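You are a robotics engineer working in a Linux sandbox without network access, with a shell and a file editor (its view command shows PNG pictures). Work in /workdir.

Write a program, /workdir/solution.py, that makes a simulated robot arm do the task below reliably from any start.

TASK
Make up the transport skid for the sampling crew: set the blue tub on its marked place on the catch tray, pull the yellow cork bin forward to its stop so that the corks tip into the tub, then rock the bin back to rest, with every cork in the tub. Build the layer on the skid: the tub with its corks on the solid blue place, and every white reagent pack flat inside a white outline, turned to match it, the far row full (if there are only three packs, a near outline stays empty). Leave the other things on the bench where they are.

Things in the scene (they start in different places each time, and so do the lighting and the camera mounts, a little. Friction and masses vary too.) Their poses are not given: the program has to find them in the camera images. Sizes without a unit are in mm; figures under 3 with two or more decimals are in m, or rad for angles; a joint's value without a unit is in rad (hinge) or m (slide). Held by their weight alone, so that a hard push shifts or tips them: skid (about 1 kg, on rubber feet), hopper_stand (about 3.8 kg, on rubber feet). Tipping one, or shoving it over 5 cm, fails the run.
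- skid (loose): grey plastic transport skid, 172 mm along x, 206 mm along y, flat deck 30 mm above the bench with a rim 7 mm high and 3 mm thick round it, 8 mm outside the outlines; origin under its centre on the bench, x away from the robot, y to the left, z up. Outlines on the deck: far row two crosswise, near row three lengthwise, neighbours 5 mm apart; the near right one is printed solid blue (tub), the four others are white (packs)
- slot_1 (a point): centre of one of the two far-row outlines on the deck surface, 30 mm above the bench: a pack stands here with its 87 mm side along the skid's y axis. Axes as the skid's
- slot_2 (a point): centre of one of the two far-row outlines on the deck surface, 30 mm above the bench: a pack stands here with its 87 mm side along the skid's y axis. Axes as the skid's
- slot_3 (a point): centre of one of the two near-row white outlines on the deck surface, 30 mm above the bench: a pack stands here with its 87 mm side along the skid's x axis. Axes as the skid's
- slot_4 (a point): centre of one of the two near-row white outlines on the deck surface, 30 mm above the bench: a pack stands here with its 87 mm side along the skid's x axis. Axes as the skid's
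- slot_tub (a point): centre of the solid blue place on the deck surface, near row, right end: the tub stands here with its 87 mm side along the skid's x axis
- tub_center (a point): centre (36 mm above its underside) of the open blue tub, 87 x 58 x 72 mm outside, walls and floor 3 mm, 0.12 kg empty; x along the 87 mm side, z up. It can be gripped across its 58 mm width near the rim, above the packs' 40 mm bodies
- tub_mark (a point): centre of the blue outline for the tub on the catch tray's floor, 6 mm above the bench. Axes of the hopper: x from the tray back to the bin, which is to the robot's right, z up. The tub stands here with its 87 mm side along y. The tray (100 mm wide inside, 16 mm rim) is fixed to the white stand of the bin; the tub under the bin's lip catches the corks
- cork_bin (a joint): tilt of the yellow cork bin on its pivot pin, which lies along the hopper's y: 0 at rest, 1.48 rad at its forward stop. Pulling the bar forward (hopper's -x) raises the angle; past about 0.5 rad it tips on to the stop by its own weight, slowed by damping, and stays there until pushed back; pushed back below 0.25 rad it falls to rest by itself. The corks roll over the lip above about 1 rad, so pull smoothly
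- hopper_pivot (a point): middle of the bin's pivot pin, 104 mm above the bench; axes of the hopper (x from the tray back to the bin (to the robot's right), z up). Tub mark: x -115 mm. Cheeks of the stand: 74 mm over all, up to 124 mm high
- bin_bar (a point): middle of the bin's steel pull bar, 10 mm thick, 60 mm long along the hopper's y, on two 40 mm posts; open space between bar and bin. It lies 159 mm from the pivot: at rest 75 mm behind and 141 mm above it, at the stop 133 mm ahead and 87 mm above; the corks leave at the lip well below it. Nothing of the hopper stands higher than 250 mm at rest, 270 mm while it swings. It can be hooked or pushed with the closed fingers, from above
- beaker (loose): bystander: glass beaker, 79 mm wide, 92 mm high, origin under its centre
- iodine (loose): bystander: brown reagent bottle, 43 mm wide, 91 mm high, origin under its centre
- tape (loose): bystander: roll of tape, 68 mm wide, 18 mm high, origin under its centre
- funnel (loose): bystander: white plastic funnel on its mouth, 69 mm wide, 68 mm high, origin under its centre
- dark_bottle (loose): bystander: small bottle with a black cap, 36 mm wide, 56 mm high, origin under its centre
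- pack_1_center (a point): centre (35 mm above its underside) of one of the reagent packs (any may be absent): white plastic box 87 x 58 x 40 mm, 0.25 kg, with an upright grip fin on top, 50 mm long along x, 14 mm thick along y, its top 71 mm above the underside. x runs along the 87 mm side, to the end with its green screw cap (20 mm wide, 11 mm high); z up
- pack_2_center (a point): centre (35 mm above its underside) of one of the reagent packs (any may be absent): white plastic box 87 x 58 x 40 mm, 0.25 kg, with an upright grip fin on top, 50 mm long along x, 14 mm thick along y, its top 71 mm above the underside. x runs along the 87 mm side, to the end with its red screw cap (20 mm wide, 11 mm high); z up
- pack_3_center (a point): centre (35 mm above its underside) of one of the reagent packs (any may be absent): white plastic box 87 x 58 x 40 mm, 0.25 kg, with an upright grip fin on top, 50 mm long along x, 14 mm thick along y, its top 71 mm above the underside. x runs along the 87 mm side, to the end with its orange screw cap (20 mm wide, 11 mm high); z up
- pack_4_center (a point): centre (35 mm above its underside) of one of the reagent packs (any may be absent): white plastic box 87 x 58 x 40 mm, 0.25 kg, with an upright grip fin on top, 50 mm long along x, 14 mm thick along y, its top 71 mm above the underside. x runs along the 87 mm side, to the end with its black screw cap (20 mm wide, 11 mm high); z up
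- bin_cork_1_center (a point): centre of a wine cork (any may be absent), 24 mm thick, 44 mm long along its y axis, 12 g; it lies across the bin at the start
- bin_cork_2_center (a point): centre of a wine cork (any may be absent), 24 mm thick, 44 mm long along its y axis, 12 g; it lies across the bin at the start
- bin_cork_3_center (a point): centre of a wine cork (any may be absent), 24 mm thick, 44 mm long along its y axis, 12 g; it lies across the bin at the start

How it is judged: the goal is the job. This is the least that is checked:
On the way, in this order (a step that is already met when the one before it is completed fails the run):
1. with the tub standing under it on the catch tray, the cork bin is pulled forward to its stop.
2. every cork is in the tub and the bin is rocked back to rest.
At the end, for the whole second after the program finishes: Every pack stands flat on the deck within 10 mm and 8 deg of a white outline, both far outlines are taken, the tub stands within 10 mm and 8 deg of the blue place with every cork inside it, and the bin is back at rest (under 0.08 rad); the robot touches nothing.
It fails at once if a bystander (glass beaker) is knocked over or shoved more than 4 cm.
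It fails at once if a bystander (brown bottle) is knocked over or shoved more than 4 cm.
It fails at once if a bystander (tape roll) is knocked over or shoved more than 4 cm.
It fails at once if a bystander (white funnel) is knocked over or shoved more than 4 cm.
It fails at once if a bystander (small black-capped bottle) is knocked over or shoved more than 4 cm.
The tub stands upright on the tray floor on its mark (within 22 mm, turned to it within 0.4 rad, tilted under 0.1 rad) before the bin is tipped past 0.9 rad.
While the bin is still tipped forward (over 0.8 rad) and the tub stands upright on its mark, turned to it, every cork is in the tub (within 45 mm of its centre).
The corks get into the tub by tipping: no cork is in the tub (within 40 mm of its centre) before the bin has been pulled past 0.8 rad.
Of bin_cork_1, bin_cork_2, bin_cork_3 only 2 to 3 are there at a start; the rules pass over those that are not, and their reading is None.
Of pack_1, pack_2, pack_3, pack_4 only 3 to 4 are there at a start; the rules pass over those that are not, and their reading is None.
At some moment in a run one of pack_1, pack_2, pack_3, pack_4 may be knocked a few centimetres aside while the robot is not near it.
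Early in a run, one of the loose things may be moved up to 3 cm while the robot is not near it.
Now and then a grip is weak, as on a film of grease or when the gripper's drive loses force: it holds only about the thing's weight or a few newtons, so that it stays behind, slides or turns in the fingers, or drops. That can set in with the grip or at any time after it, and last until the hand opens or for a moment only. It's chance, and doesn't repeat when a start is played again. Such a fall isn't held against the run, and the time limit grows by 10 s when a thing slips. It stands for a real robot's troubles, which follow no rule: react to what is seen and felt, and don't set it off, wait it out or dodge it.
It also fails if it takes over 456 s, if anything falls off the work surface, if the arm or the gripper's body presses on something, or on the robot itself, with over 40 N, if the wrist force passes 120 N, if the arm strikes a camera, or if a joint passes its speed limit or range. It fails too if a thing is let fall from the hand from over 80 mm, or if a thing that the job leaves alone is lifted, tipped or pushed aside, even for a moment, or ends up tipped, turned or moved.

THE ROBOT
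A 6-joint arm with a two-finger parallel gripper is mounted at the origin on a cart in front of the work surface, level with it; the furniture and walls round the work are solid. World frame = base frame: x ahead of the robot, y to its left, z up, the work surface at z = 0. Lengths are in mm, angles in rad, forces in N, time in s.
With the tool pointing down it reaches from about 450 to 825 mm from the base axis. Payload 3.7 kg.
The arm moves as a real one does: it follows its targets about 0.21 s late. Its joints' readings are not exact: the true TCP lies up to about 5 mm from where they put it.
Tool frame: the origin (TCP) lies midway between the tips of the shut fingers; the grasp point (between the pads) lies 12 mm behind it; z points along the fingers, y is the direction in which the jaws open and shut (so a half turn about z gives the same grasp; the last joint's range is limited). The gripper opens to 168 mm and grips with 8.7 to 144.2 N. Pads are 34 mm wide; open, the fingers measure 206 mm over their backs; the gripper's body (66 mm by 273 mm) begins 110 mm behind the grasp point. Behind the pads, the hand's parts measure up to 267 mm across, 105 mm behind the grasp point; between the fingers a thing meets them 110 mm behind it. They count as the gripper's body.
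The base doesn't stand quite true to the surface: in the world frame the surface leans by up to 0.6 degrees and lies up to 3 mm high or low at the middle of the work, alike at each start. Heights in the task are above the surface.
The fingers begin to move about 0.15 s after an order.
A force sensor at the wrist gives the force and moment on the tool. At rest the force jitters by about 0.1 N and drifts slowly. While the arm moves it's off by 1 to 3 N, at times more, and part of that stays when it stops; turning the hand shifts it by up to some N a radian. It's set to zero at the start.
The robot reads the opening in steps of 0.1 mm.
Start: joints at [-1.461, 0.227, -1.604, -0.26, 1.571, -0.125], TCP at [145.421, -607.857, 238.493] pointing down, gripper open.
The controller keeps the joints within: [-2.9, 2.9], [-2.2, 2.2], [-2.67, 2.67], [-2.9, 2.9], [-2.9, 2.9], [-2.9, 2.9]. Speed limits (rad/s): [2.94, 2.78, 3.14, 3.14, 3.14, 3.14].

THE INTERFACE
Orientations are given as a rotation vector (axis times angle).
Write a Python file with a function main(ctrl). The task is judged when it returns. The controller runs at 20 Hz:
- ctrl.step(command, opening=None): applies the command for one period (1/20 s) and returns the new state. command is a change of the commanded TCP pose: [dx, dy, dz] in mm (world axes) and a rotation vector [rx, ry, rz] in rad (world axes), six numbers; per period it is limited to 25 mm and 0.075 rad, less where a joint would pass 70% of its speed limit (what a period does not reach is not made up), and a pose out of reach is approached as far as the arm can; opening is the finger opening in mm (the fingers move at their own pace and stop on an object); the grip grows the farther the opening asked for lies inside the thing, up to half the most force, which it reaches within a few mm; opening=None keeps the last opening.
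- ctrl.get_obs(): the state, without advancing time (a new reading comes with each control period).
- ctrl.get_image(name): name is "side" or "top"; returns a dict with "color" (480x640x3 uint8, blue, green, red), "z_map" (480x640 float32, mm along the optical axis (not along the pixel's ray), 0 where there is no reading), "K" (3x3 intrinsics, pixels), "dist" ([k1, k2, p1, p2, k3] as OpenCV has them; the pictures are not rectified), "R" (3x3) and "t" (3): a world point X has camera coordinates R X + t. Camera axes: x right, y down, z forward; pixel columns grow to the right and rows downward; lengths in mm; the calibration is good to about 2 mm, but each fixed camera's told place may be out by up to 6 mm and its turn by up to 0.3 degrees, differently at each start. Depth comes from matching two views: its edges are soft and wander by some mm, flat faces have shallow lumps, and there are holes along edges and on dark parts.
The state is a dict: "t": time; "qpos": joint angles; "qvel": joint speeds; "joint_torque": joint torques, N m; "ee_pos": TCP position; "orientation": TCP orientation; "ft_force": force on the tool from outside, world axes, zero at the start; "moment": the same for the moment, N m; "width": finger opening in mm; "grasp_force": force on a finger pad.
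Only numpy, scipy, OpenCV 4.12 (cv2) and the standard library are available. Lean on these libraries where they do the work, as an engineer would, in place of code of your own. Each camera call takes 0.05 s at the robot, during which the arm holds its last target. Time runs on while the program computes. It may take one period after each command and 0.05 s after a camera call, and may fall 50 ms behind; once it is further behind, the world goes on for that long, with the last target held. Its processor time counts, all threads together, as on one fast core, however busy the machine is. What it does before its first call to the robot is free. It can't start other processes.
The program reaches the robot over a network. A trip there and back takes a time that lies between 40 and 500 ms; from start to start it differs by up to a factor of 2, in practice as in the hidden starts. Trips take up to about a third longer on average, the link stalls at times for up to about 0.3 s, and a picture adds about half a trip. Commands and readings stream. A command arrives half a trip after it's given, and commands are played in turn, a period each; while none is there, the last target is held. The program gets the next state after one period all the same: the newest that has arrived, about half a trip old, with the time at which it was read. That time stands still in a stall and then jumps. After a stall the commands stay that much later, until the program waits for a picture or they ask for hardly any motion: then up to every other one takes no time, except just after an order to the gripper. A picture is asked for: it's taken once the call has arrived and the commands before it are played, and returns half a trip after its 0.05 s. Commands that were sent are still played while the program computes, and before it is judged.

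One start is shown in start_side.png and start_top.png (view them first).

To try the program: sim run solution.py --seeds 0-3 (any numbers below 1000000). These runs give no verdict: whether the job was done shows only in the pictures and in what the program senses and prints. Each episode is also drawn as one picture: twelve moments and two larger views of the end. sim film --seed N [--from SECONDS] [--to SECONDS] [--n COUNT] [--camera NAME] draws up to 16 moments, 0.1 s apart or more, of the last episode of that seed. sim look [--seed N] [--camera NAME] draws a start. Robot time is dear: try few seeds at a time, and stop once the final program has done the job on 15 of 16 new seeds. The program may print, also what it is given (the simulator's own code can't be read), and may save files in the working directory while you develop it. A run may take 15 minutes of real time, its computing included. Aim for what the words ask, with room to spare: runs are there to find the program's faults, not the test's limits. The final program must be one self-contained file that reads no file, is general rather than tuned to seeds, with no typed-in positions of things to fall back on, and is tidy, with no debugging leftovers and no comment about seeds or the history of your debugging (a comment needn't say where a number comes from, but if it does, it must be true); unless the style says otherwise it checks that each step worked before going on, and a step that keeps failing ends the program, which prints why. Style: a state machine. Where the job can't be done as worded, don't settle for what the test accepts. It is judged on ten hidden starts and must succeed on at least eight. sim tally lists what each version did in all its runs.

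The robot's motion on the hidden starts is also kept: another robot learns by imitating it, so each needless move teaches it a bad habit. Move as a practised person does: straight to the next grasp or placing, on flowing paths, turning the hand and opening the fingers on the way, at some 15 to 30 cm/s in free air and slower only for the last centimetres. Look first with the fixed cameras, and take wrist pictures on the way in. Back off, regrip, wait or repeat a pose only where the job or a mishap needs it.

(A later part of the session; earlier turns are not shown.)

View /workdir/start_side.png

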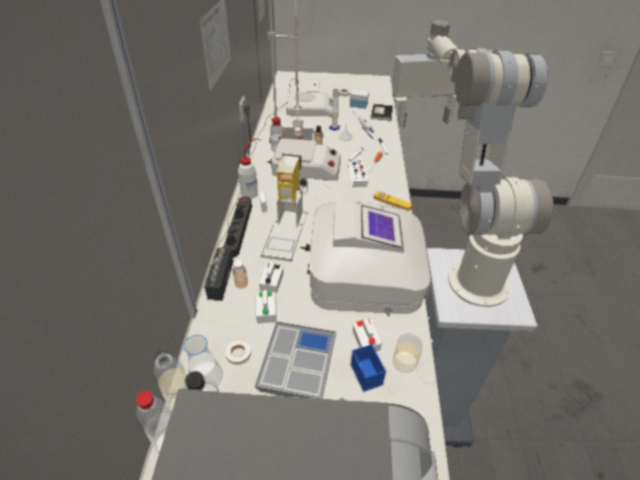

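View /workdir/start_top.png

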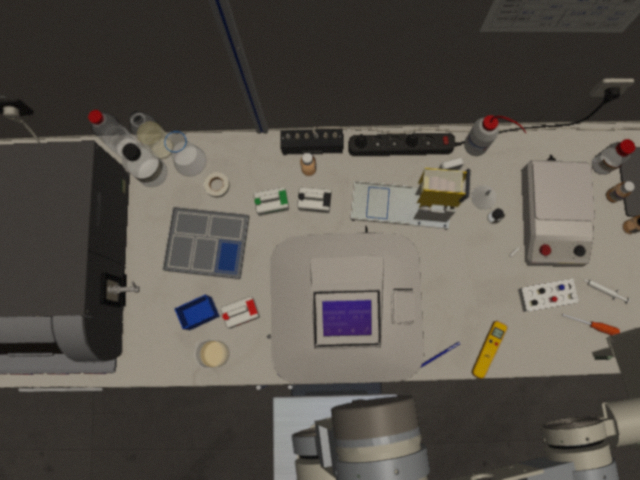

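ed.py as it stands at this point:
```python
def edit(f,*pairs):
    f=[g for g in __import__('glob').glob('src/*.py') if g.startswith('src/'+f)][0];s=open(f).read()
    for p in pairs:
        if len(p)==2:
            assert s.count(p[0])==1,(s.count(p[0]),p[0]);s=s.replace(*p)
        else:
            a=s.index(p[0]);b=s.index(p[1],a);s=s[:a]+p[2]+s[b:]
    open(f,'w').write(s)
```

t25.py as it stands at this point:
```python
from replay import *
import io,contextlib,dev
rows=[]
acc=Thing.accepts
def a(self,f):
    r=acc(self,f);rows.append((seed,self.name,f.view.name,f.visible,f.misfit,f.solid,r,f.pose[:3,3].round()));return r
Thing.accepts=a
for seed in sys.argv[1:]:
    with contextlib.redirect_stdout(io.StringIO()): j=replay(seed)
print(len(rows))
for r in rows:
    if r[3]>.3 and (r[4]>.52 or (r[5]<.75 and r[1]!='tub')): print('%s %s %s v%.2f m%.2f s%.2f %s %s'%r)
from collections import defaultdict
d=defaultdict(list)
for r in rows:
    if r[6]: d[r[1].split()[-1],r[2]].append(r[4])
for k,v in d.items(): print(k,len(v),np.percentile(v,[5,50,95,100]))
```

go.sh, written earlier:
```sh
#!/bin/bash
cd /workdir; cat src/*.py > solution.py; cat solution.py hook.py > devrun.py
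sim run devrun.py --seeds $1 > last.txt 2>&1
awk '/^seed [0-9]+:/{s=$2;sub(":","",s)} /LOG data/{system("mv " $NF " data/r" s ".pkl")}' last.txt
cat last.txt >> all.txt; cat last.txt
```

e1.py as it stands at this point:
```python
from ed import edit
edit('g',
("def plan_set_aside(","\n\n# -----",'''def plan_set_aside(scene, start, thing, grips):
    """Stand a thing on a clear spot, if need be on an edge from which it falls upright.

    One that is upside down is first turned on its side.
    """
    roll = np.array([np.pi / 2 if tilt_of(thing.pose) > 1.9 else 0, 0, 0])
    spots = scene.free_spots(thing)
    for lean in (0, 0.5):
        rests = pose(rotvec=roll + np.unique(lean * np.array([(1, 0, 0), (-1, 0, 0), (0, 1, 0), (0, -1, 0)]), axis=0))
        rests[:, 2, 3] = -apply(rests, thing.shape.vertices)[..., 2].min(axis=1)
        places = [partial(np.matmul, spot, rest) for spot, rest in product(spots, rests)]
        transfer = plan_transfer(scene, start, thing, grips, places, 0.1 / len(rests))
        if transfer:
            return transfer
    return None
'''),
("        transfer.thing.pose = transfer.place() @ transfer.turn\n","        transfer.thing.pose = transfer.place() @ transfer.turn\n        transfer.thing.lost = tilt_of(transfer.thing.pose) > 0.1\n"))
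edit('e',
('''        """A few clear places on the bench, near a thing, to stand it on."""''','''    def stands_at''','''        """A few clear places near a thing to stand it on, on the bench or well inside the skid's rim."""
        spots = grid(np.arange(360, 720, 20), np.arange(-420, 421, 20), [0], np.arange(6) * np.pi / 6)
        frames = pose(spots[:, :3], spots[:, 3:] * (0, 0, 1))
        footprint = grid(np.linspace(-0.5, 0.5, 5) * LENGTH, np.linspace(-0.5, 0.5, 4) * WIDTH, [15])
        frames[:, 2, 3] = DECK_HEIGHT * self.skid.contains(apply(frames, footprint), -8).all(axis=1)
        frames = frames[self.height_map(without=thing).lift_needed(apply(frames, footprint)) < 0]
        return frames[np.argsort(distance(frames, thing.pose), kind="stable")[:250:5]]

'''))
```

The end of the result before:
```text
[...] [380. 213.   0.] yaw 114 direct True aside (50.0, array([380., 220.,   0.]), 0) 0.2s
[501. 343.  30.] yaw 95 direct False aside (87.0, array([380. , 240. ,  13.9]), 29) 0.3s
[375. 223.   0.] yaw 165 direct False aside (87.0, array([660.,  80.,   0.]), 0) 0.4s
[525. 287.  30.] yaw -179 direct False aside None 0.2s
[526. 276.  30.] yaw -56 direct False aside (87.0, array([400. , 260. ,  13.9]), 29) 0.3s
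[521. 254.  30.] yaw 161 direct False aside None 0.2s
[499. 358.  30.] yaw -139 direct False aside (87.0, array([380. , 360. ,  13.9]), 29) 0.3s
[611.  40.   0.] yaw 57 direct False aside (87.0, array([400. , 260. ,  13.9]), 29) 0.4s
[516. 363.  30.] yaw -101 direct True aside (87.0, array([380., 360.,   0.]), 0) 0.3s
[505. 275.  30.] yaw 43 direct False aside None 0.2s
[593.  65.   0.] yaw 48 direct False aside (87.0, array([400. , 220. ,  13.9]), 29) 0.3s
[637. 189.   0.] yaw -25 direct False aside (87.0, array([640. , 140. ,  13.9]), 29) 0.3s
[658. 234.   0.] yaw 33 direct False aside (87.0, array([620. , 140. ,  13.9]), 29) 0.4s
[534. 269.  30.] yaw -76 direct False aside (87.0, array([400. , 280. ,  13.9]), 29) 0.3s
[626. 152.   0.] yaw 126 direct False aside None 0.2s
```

```bash
cd /workdir && cat > e1.py <<'E'
from ed import edit
edit('e',
('on the bench or well inside the skid\'s rim."""','on the bench or, if it has fallen over, on the skid."""'),
("        frames[:, 2, 3] = DECK_HEIGHT *","        if tilt_of(thing.pose) > 0.5:\n            frames[:, 2, 3] = DECK_HEIGHT *"))
E
python3 e1.py; cat > inject.py <<'E'

# ---------------- dev only: low drops (under 80 mm) on the skid's and tray's edges, to try the recovery
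_carry=Job.carry;_done=set()
def carry(self):
    r=self.robot;c=r.ctrl;step=c.step;tr=self.transfer;sc=self.scene;left=[0]
    def st(cmd,opening=None):
        p=(r.tool@tr.in_hand);name=self.step
        if name not in _done and tilt_of(tr.thing.pose)<.02 and 20<p[2,3]<76:
            base=sc.hopper if tr.thing is sc.tub else sc.skid;q=[(*p[:2,3],10)]
            if base.contains(q,6)[0] and not base.contains(q,-8)[0]:
                _done.add(name);left[0]=12;print('   DROP',name,p[:3,3],'%.1f'%c.t)
        if left[0]>0: left[0]-=1;opening=tr.grip.width+2 if left[0]>5 else opening
        return step(cmd,opening)
    c.step=st
    try: return _carry(self)
    finally: c.step=step
Job.carry=carry
E
sed 's/cat solution.py hook.py/cat solution.py inject.py hook.py/; s/data\/r" s/data\/r9" s/' go.sh > goi.sh; chmod +x goi.sh; ./goi.sh 10-11
```

```text
seed 10: ran (81.28 s, 3.76 s of it while the program computed)
  peaks (forces smoothed over 0.04 s; joint_speed as a share of its limit): {'wrist_N': 15.26, 'joint_speed': 0.44}
  printed:
    6.1 taking the red pack to the skid at [355.3 238.5  -0. ] yaw 92 tilt 0 grip w14 cost 0.0 open 74/28
    Trouble with taking the red pack to the skid: it slipped from the fingers.
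    10.7 taking the red pack to the skid at [350.9 237.6  -0. ] yaw 92 tilt 0 grip w14 cost 0.0 open 74/28
       DROP taking the red pack to the skid [554.7 354.2  75.7] 14.8
    Trouble with taking the red pack to the skid: it slipped from the fingers.
    17.3 taking the tub to the tray at [369.1 347.4   0. ] yaw -113 tilt 0 grip w87 cost 0.0 open 123/101
       DROP taking the tub to the tray [659.4 -69.7  74.8] 23.3
    Trouble with taking the tub to the tray: it slipped from the fingers.
    30.4 taking the red pack to the skid at [591.5 351.4  30. ] yaw 90 tilt 0 grip w14 cost 0.0 open 74/28
    35.2 taking the tub to the tray at [665.4 -90.9   6. ] yaw -10 tilt 0 grip w87 cost 0.0 open 123/101
    Trouble with taking the tub to the tray: the fingers did not close on it.
    44.3 taking the tub to the tray at [664.9 -91.7   6. ] yaw 169 tilt 0 grip w87 cost 0.5 open 123/101
    Trouble with taking the tub to the tray: the fingers did not close on it.
    52.1 taking the orange pack to the skid at [650.2  29.4  -0. ] yaw 112 tilt 0 grip w14 cost 1.2 open 74/28
       DROP taking the orange pack to the skid [594.2 285.8  75.1] 55.9
    Trouble with taking the orange pack to the skid: it slipped from the fingers.
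    58.1 taking the orange pack to the skid at [600.6 283.8  30. ] yaw 92 tilt 0 grip w14 cost 0.0 open 74/28
    64.0 taking the green pack to the skid at [658.4 168.6  -0. ] yaw 97 tilt 0 grip w14 cost 0.0 open 74/28
       DROP taking the green pack to the skid [516.5 331.4  74.7] 68.1
    Trouble with taking the green pack to the skid: it slipped from the fingers.
    Trouble with taking the green pack to the skid: can't find the hopper or the green pack.
    Trouble with taking the green pack to the skid: can't find the hopper or the green pack.
    Trouble with taking the green pack to the skid: can't find the hopper or the green pack.
    Trouble with taking the green pack to the skid: can't find the hopper or the green pack.
    Trouble with taking the green pack to the skid: can't find the hopper or the green pack.
    Stopped: taking the green pack to the skid keeps failing.
       END green pack [-31.5   0. ] [ 0.5 -0.5 -0. ] 0.0 deg False
       END red pack [46. 46.] [ 0.3 -0.6 -0. ] 0.9 deg True
       END orange pack [ 46. -46.] [-0.  0.  0.] 0.0 deg True
       END tub [ 46. -46.] [  67.8 -378.8  -24. ] 77.7 deg True
       peaks approach 15@62 check_grip 14@20 carry 14@20 shift 6@60
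    t=79.4 pictures tssstssstststtststsstststststststs LOG data/run_523727.pkl
seed 11: stopped at 43.35 s: the force at the wrist passed 120 N (43.35 s, 2.46 s of it while the program computed)
  peaks (forces smoothed over 0.04 s; joint_speed as a share of its limit): {'wrist_N': 129.51, 'joint_speed': 0.47}
  printed:
    6.9 taking the red pack to the skid at [681.9 163.1  -0. ] yaw 113 tilt 0 grip w14 cost 0.0 open 74/28
       DROP taking the red pack to the skid [631.6 322.3  66. ] 9.9
    Trouble with taking the red pack to the skid: it slipped from the fingers.
    13.4 taking the tub to the tray at [665.7  34.8   0. ] yaw 95 tilt 0 grip w87 cost 0.0 open 123/101
       DROP taking the tub to the tray [664.8 -34.4  41.6] 18.6
    Trouble with taking the tub to the tray: it slipped from the fingers.
    27.6 taking the tub to the tray at [670.1 -16.6   0. ] yaw 137 tilt 0 grip w87 cost 0.0 open 123/101
    Trouble with taking the tub to the tray: the fingers did not close on it.
    41.6 taking the red pack to the skid at [ 562.5 -545.8   35.4] yaw 20 tilt 75 grip w14 cost 2.1 open 20/28
    07, in pick
        self.reach(self.arch(transfer.tool_at_pick(), hand_points(opening)), opening, transfer.grip.width - SQUEEZE)
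        ~~~~~~~~~~^^^^^^^^^^^^^^^^^^^^^^^^^^^^^^^^^^^^^^^^^^^^^^^^^^^^^^^^^^^^^^^^^^^^^^^^^^^^^^^^^^^^^^^^^^^^^^^^^^
      File "/workdir/devrun.py", line 1400, in reach
        robot.follow(frames, openings)
        ~~~~~~~~~~~~^^^^^^^^^^^^^^^^^^
      File "/workdir/devrun.py", line 1147, in follow
        self.state, self.q = self.ctrl.step(command, self.opening), joints[index + 1]
                             ~~~~~~~~~~~~~~^^^^^^^^^^^^^^^^^^^^^^^
      File "/workdir/devrun.py", line 1671, in step
        def step(s,cmd,opening=None): o=s.c.step(cmd,opening);s.ev.append(('step',o,np.array(cmd),opening));s.t=o['t'];s.o=o;return o
                                        ~~~~~~~~^^^^^^^^^^^^^
    Over: ended
    
       END green pack [-31.5 -63. ] [-127.4  -51.2  -30. ] 78.4 deg False
       END red pack [-31.5 -63. ] [ 199.1 -789.8    5.4] 30.1 deg False
       END black pack [-31.5   0. ] [-114.3    6.4  -30. ] 82.2 deg False
       END tub [ 46. -46.] [ 137.  -266.1  -30. ] 56.8 deg False
       peaks carry 8@9
    t=43.1 pictures tsstststttstt LOG data/run_538397.pkl
    Exception ignored in: <_io.TextIOWrapper mode='rw' encoding='UTF-8'>
    Traceback (most recent call last):
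    BrokenPipeError: [Errno 32] Broken pipe
seed 10 drawn, picture: /workdir/pics/film_30_10.png
seed 11 drawn, picture: /workdir/pics/film_30_11.png
2 run
```

View /workdir/pics/film_30_10.png

View /workdir/pics/film_30_11.png

```bash
cd /workdir && python3 replay.py 910 tub | cut -c1-230; cp pics/a.png pics/b.png; python3 replay.py 911 tub | cut -c1-230; python3 t25.py 910 911 | uniq | cut -c1-100 | head -70
```

View /workdir/pics/b.png

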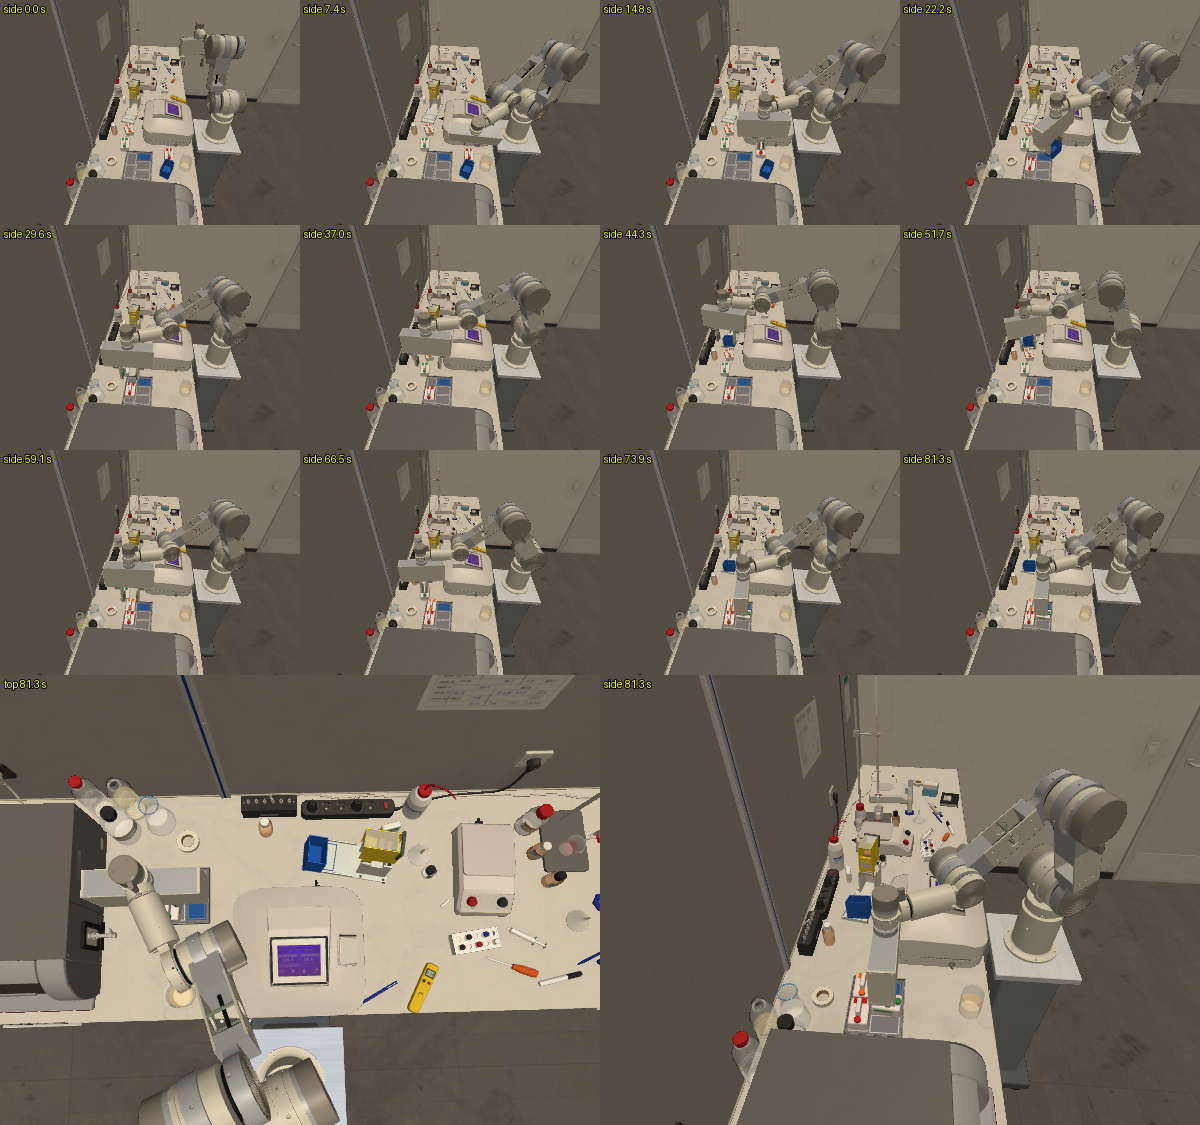

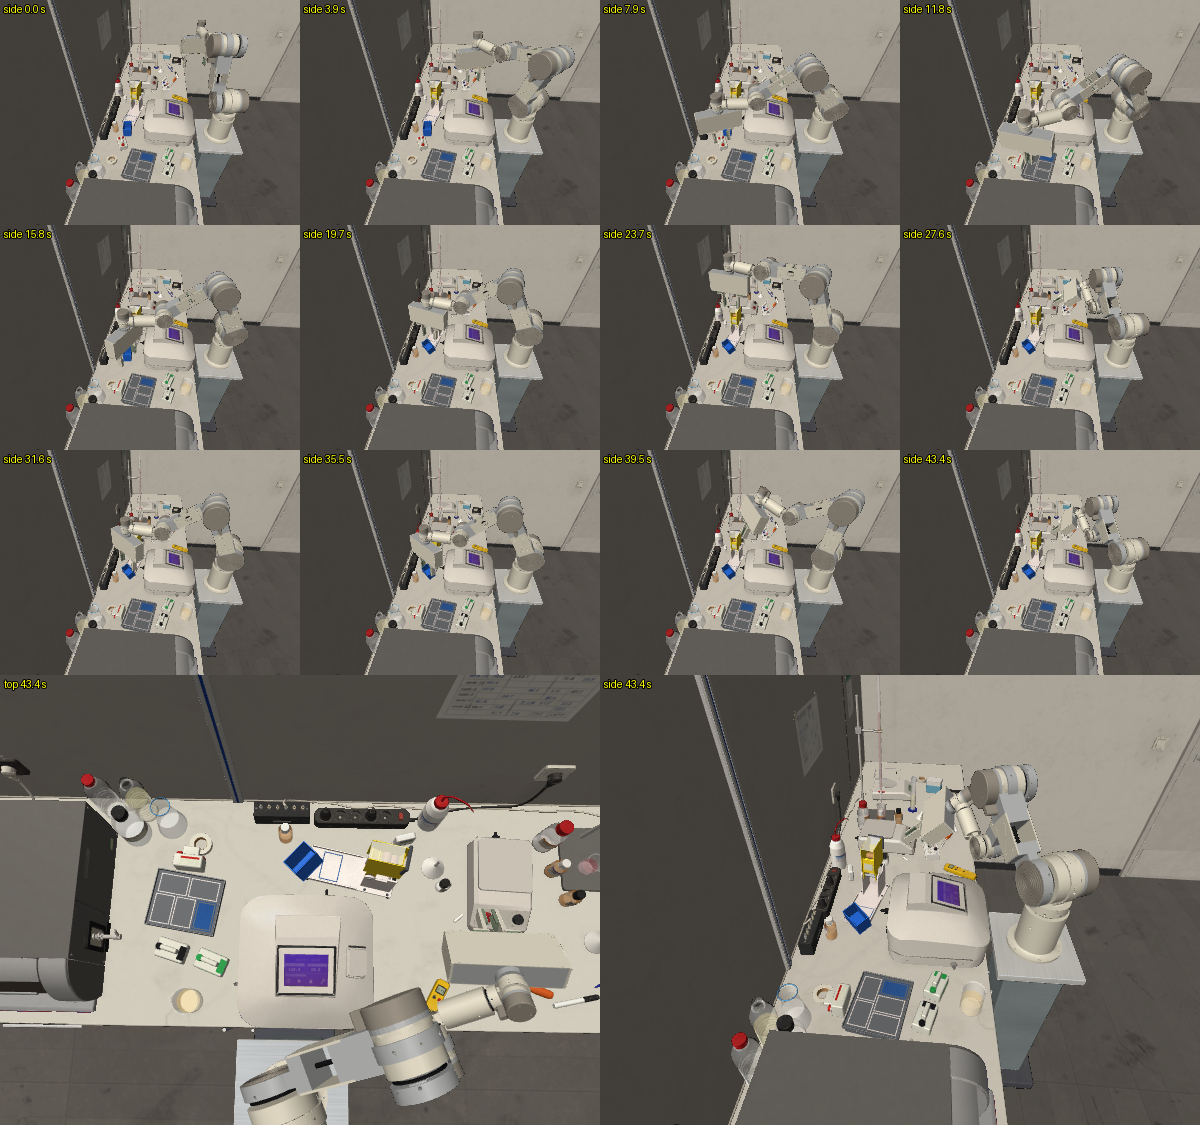

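```text
6.1 taking the red pack to the skid ['side'] ski* 548.3 330.6 0.2 | hop* 667.4 -129.1 -100.9 | tub* 369.2 347.4 67.0 | gre* 658.4 168.0 97.8 | red* 355.3 238.5 92.1 | ora* 650.3 28.5 112.1
Trouble with taking the red pack to the skid: it slipped from the fingers.
10.7 taking the red pack to the skid ['side'] ski* 548.2 330.6 0.2 | hop* 667.7 -128.9 -101.0 | tub* 369.2 347.4 67.0 | gre* 658.5 167.9 97.7 | red* 350.9 237.6 92.2 | ora* 650.3 28.5 112.1
16.4 taking the red pack to the skid ['top'] ski? 548.2 330.6 0.2 | hop* 667.6 -129.1 -100.9 | tub? 369.2 347.4 67.0 | gre* 659.3 167.9 97.4 | red? 594.1 376.8 90.2 | ora* 651.3 29.9 113.0
Trouble with taking the red pack to the skid: it slipped from the fingers.
17.3 taking the red pack to the skid ['side'] ski* 548.2 330.6 0.2 | hop? 667.6 -129.1 -100.9 | tub* 369.2 347.4 67.0 | gre? 659.3 167.9 97.4 | red* 562.3 356.6 90.9 | ora? 651.3 29.9 113.0
25.0 taking the tub to the tray ['side'] ski* 548.2 330.6 0.2 | hop? 667.6 -129.1 -100.9 | tub? 668.4 -125.2 -10.9 | gre* 658.6 168.2 97.3 | red* 591.9 351.2 90.3 | ora* 650.2 29.1 112.0
Trouble with taking the tub to the tray: it slipped from the fingers.
26.6 taking the tub to the tray ['side', 'top'] ski* 548.2 331.2 0.2 | hop? 667.6 -129.1 -100.9 | tub* 667.4 -97.9 -3.2 | gre* 658.6 168.3 97.6 | red* 591.9 351.2 90.6 | ora* 650.5 28.8 112.2
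30.4 taking the red pack to the skid ['side'] ski* 548.2 331.2 0.2 | hop? 667.6 -129.1 -100.9 | tub? 667.4 -97.9 -3.2 | gre? 658.6 168.3 97.6 | red* 591.5 351.4 90.4 | ora? 650.5 28.8 112.2
34.1 taking the red pack to the skid ['top'] ski? 548.2 331.2 0.2 | hop? 667.6 -129.1 -100.9 | tub* 665.4 -90.9 169.8 | gre* 659.2 168.2 97.2 | red? 594.0 377.3 90.2 | ora* 651.1 30.2 113.0
Trouble with taking the tub to the tray: the fingers did not close on it.
41.7 taking the tub to the tray ['side', 'top'] ski* 548.1 331.4 0.2 | hop? 667.6 -129.1 -100.9 | tub! 665.4 -90.9 169.8 | gre* 658.6 168.5 97.3 | red* 593.5 377.4 90.9 | ora* 650.2 29.3 112.0
44.3 taking the tub to the tray ['top'] ski* 548.3 331.0 0.4 | hop? 667.6 -129.1 -100.9 | tub* 664.8 -91.7 168.6 | gre* 659.2 168.3 97.4 | red* 593.9 376.4 90.2 | ora? 650.2 29.3 112.0
Trouble with taking the tub to the tray: the fingers did not close on it.
49.3 taking the tub to the tray ['side', 'top'] ski* 548.1 331.4 0.2 | hop? 667.6 -129.1 -100.9 | tub* 679.0 -74.2 96.1 | gre* 658.6 168.6 97.3 | red* 593.5 377.4 90.9 | ora* 650.3 29.3 112.1
52.1 taking the orange pack to the skid ['side'] ski* 548.0 331.5 0.3 | hop? 667.6 -129.1 -100.9 | tub* 679.6 -70.4 114.8 | gre* 658.4 168.7 97.5 | red* 593.4 377.6 90.9 | ora* 650.2 29.4 112.0
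57.2 taking the orange pack to the skid ['top'] ski? 548.0 331.5 0.3 | hop? 667.6 -129.1 -100.9 | tub* 731.4 -50.4 21.8 | gre* 659.1 168.5 97.2 | red* 593.4 377.6 90.9 | ora? 594.2 285.8 90.3
Trouble with taking the orange pack to the skid: it slipped from the fingers.
58.1 taking the orange pack to the skid ['side'] ski* 548.0 331.5 0.3 | hop? 667.6 -129.1 -100.9 | tub? 731.4 -50.4 21.8 | gre* 659.1 168.5 97.2 | red* 593.5 377.6 91.2 | ora* 600.6 283.8 92.5
64.0 taking the green pack to the skid ['side'] ski* 548.0 331.5 0.3 | hop? 667.6 -129.1 -100.9 | tub? 731.4 -50.4 21.8 | gre* 658.4 168.6 97.2 | red* 593.5 377.4 91.3 | ora* 594.2 285.8 90.3
70.0 taking the green pack to the skid ['top', 'side'] ski? 548.0 331.5 0.3 | hop! 667.6 -129.1 -100.9 | tub* 663.6 -93.0 168.3 | gre? 516.5 331.4 -179.7 | red* 593.7 377.4 91.3 | ora* 594.2 285.8 90.3
Trouble with taking the green pack to the skid: it slipped from the fingers.
71.6 taking the green pack to the skid ['top', 'side'] ski? 548.0 331.5 0.3 | hop! 667.6 -129.1 -100.9 | tub* 663.8 -92.9 168.0 | gre! 517.0 330.9 -179.7 | red* 593.7 377.3 91.2 | ora* 594.2 285.8 90.3
73.0 taking the green pack to the skid ['top', 'side'] ski? 548.0 331.5 0.3 | hop! 667.6 -129.1 -100.9 | tub* 663.7 -92.7 167.8 | gre! 517.0 330.9 -179.7 | red* 593.8 377.3 91.1 | ora* 594.2 285.8 90.3
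Trouble with taking the green pack to the skid: can't find the hopper or the green pack.
74.6 taking the green pack to the skid ['top', 'side'] ski? 548.0 331.5 0.3 | hop! 667.6 -129.1 -100.9 | tub* 663.6 -92.7 167.8 | gre! 517.0 330.9 -179.7 | red* 593.9 377.1 91.1 | ora* 594.2 285.8 90.3
Trouble with taking the green pack to the skid: can't find the hopper or the green pack.
76.2 taking the green pack to the skid ['top', 'side'] ski? 548.0 331.5 0.3 | hop! 667.6 -129.1 -100.9 | tub* 663.7 -92.6 168.1 | gre! 517.0 330.9 -179.7 | red* 594.0 377.1 91.1 | ora* 594.2 285.8 90.3
Trouble with taking the green pack to the skid: can't find the hopper or the green pack.
77.8 taking the green pack to the skid ['top', 'side'] ski? 548.0 331.5 0.3 | hop! 667.6 -129.1 -100.9 | tub* 663.7 -92.5 167.9 | gre! 517.0 330.9 -179.7 | red* 594.1 377.2 91.2 | ora* 594.2 285.8 90.3
Trouble with taking the green pack to the skid: can't find the hopper or the green pack.
79.4 taking the green pack to the skid ['top', 'side'] ski? 548.0 331.5 0.3 | hop! 667.6 -129.1 -100.9 | tub* 663.7 -92.7 167.9 | gre! 517.0 330.9 -179.7 | red* 594.1 377.2 91.2 | ora* 594.2 285.8 90.3
Trouble with taking the green pack to the skid: can't find the hopper or the green pack.
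Stopped: taking the green pack to the skid keeps failing.
6.9 taking the red pack to the skid ['side'] ski* 541.5 324.6 -9.8 | hop? 661.0 -106.8 -102.7 | tub? 663.5 34.9 95.3 | gre* 365.7 238.8 68.9 | red* 681.9 163.2 112.7 | bla* 362.9 348.4 73.0
11.6 taking the red pack to the skid ['top'] ski? 541.5 324.6 -9.8 | hop* 662.9 -106.6 -102.8 | tub* 665.4 35.1 95.4 | gre? 365.7 238.8 68.9 | red? 594.7 362.1 80.2 | bla* 362.9 348.4 73.0
Trouble with taking the red pack to the skid: it slipped from the fingers.
13.4 taking the red pack to the skid ['side', 'top'] ski* 541.5 323.9 -9.8 | hop* 663.0 -107.0 -102.8 | tub* 665.7 34.8 95.3 | gre* 366.0 238.4 68.7 | red* 558.4 -544.0 100.6 | bla* 363.0 347.8 72.8
Trouble with taking the tub to the tray: it slipped from the fingers.
21.5 taking the tub to the tray ['side', 'top'] ski* 541.7 323.8 -9.7 | hop? 663.0 -107.0 -102.8 | tub! 664.0 -91.5 95.3 | gre* 366.1 238.3 68.8 | red* 558.1 -544.2 74.3 | bla* 363.0 347.6 72.9
24.3 taking the tub to the tray ['top'] ski* 541.3 323.4 -9.8 | hop? 663.0 -107.0 -102.8 | tub* 669.5 -17.0 -43.3 | gre* 365.3 237.9 68.5 | red* 554.1 -544.2 33.9 | bla* 371.3 347.9 72.6
27.6 taking the red pack to the skid ['top'] ski* 541.5 323.2 -9.7 | hop* 663.5 -107.2 -102.8 | tub* 670.4 -16.5 -43.4 | gre* 365.5 237.5 68.8 | red* 566.9 -546.4 24.5 | bla* 398.9 353.9 72.7
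Trouble with taking the tub to the tray: the fingers did not close on it.
34.4 taking the tub to the tray ['side'] ski* 541.8 323.7 -9.7 | hop? 663.5 -107.2 -102.8 | tub? 670.4 -16.5 -43.4 | gre* 366.2 238.1 68.5 | red? 566.9 -546.4 24.5 | bla* 399.6 355.6 72.4
37.1 taking the tub to the tray ['top'] ski* 541.5 323.3 -9.7 | hop* 663.5 -107.0 -102.7 | tub* 669.0 -15.5 -42.6 | gre* 365.6 237.8 68.6 | red* 562.2 -545.9 20.1 | bla* 398.9 354.4 72.7
41.6 taking the red pack to the skid ['top'] ski* 541.2 323.1 -9.7 | hop* 663.3 -107.1 -102.7 | tub* 669.0 -15.4 -42.6 | gre* 365.4 237.4 68.6 | red* 562.2 -545.9 20.1 | bla* 398.7 354.0 72.5
342
910 red pack side v0.89 m0.64 s0.40 False [573. 349.  30.]
910 tub side v0.63 m0.57 s0.98 False [ 688. -113.   50.]
910 tub top v0.91 m0.60 s1.00 False [538. 269.  -1.]
910 hopper top v0.61 m1.05 s0.93 False [ 667. -129.    0.]
911 tub side v0.78 m0.68 s0.34 False [678. -40.   6.]
911 tub side v0.79 m0.70 s0.31 False [678. -41.   6.]
911 tub side v0.98 m0.62 s0.67 False [670. -16.   0.]
911 tub side v0.73 m0.73 s0.46 False [629. -60.  25.]
911 tub side v0.83 m0.74 s0.29 False [666. -27.  42.]
911 tub top v1.00 m0.53 s0.98 False [492. 263.  30.]
911 tub side v0.67 m0.54 s0.06 False [660.   6.   0.]
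911 hopper top v0.85 m0.54 s0.99 True [ 664. -107.   -0.]
('skid', 'top') 16 [0.16 0.16 0.2  0.2 ]
('hopper', 'top') 20 [0.16 0.25 0.54 0.54]
('tub', 'top') 44 [0.1  0.22 0.38 0.4 ]
('pack', 'top') 67 [0.21 0.25 0.39 0.47]
('skid', 'side') 30 [0.16 0.17 0.22 0.24]
('hopper', 'side') 4 [0.23 0.24 0.24 0.24]
('tub', 'side') 14 [0.13 0.19 0.24 0.26]
('pack', 'side') 104 [0.24 0.26 0.4  0.41]
```

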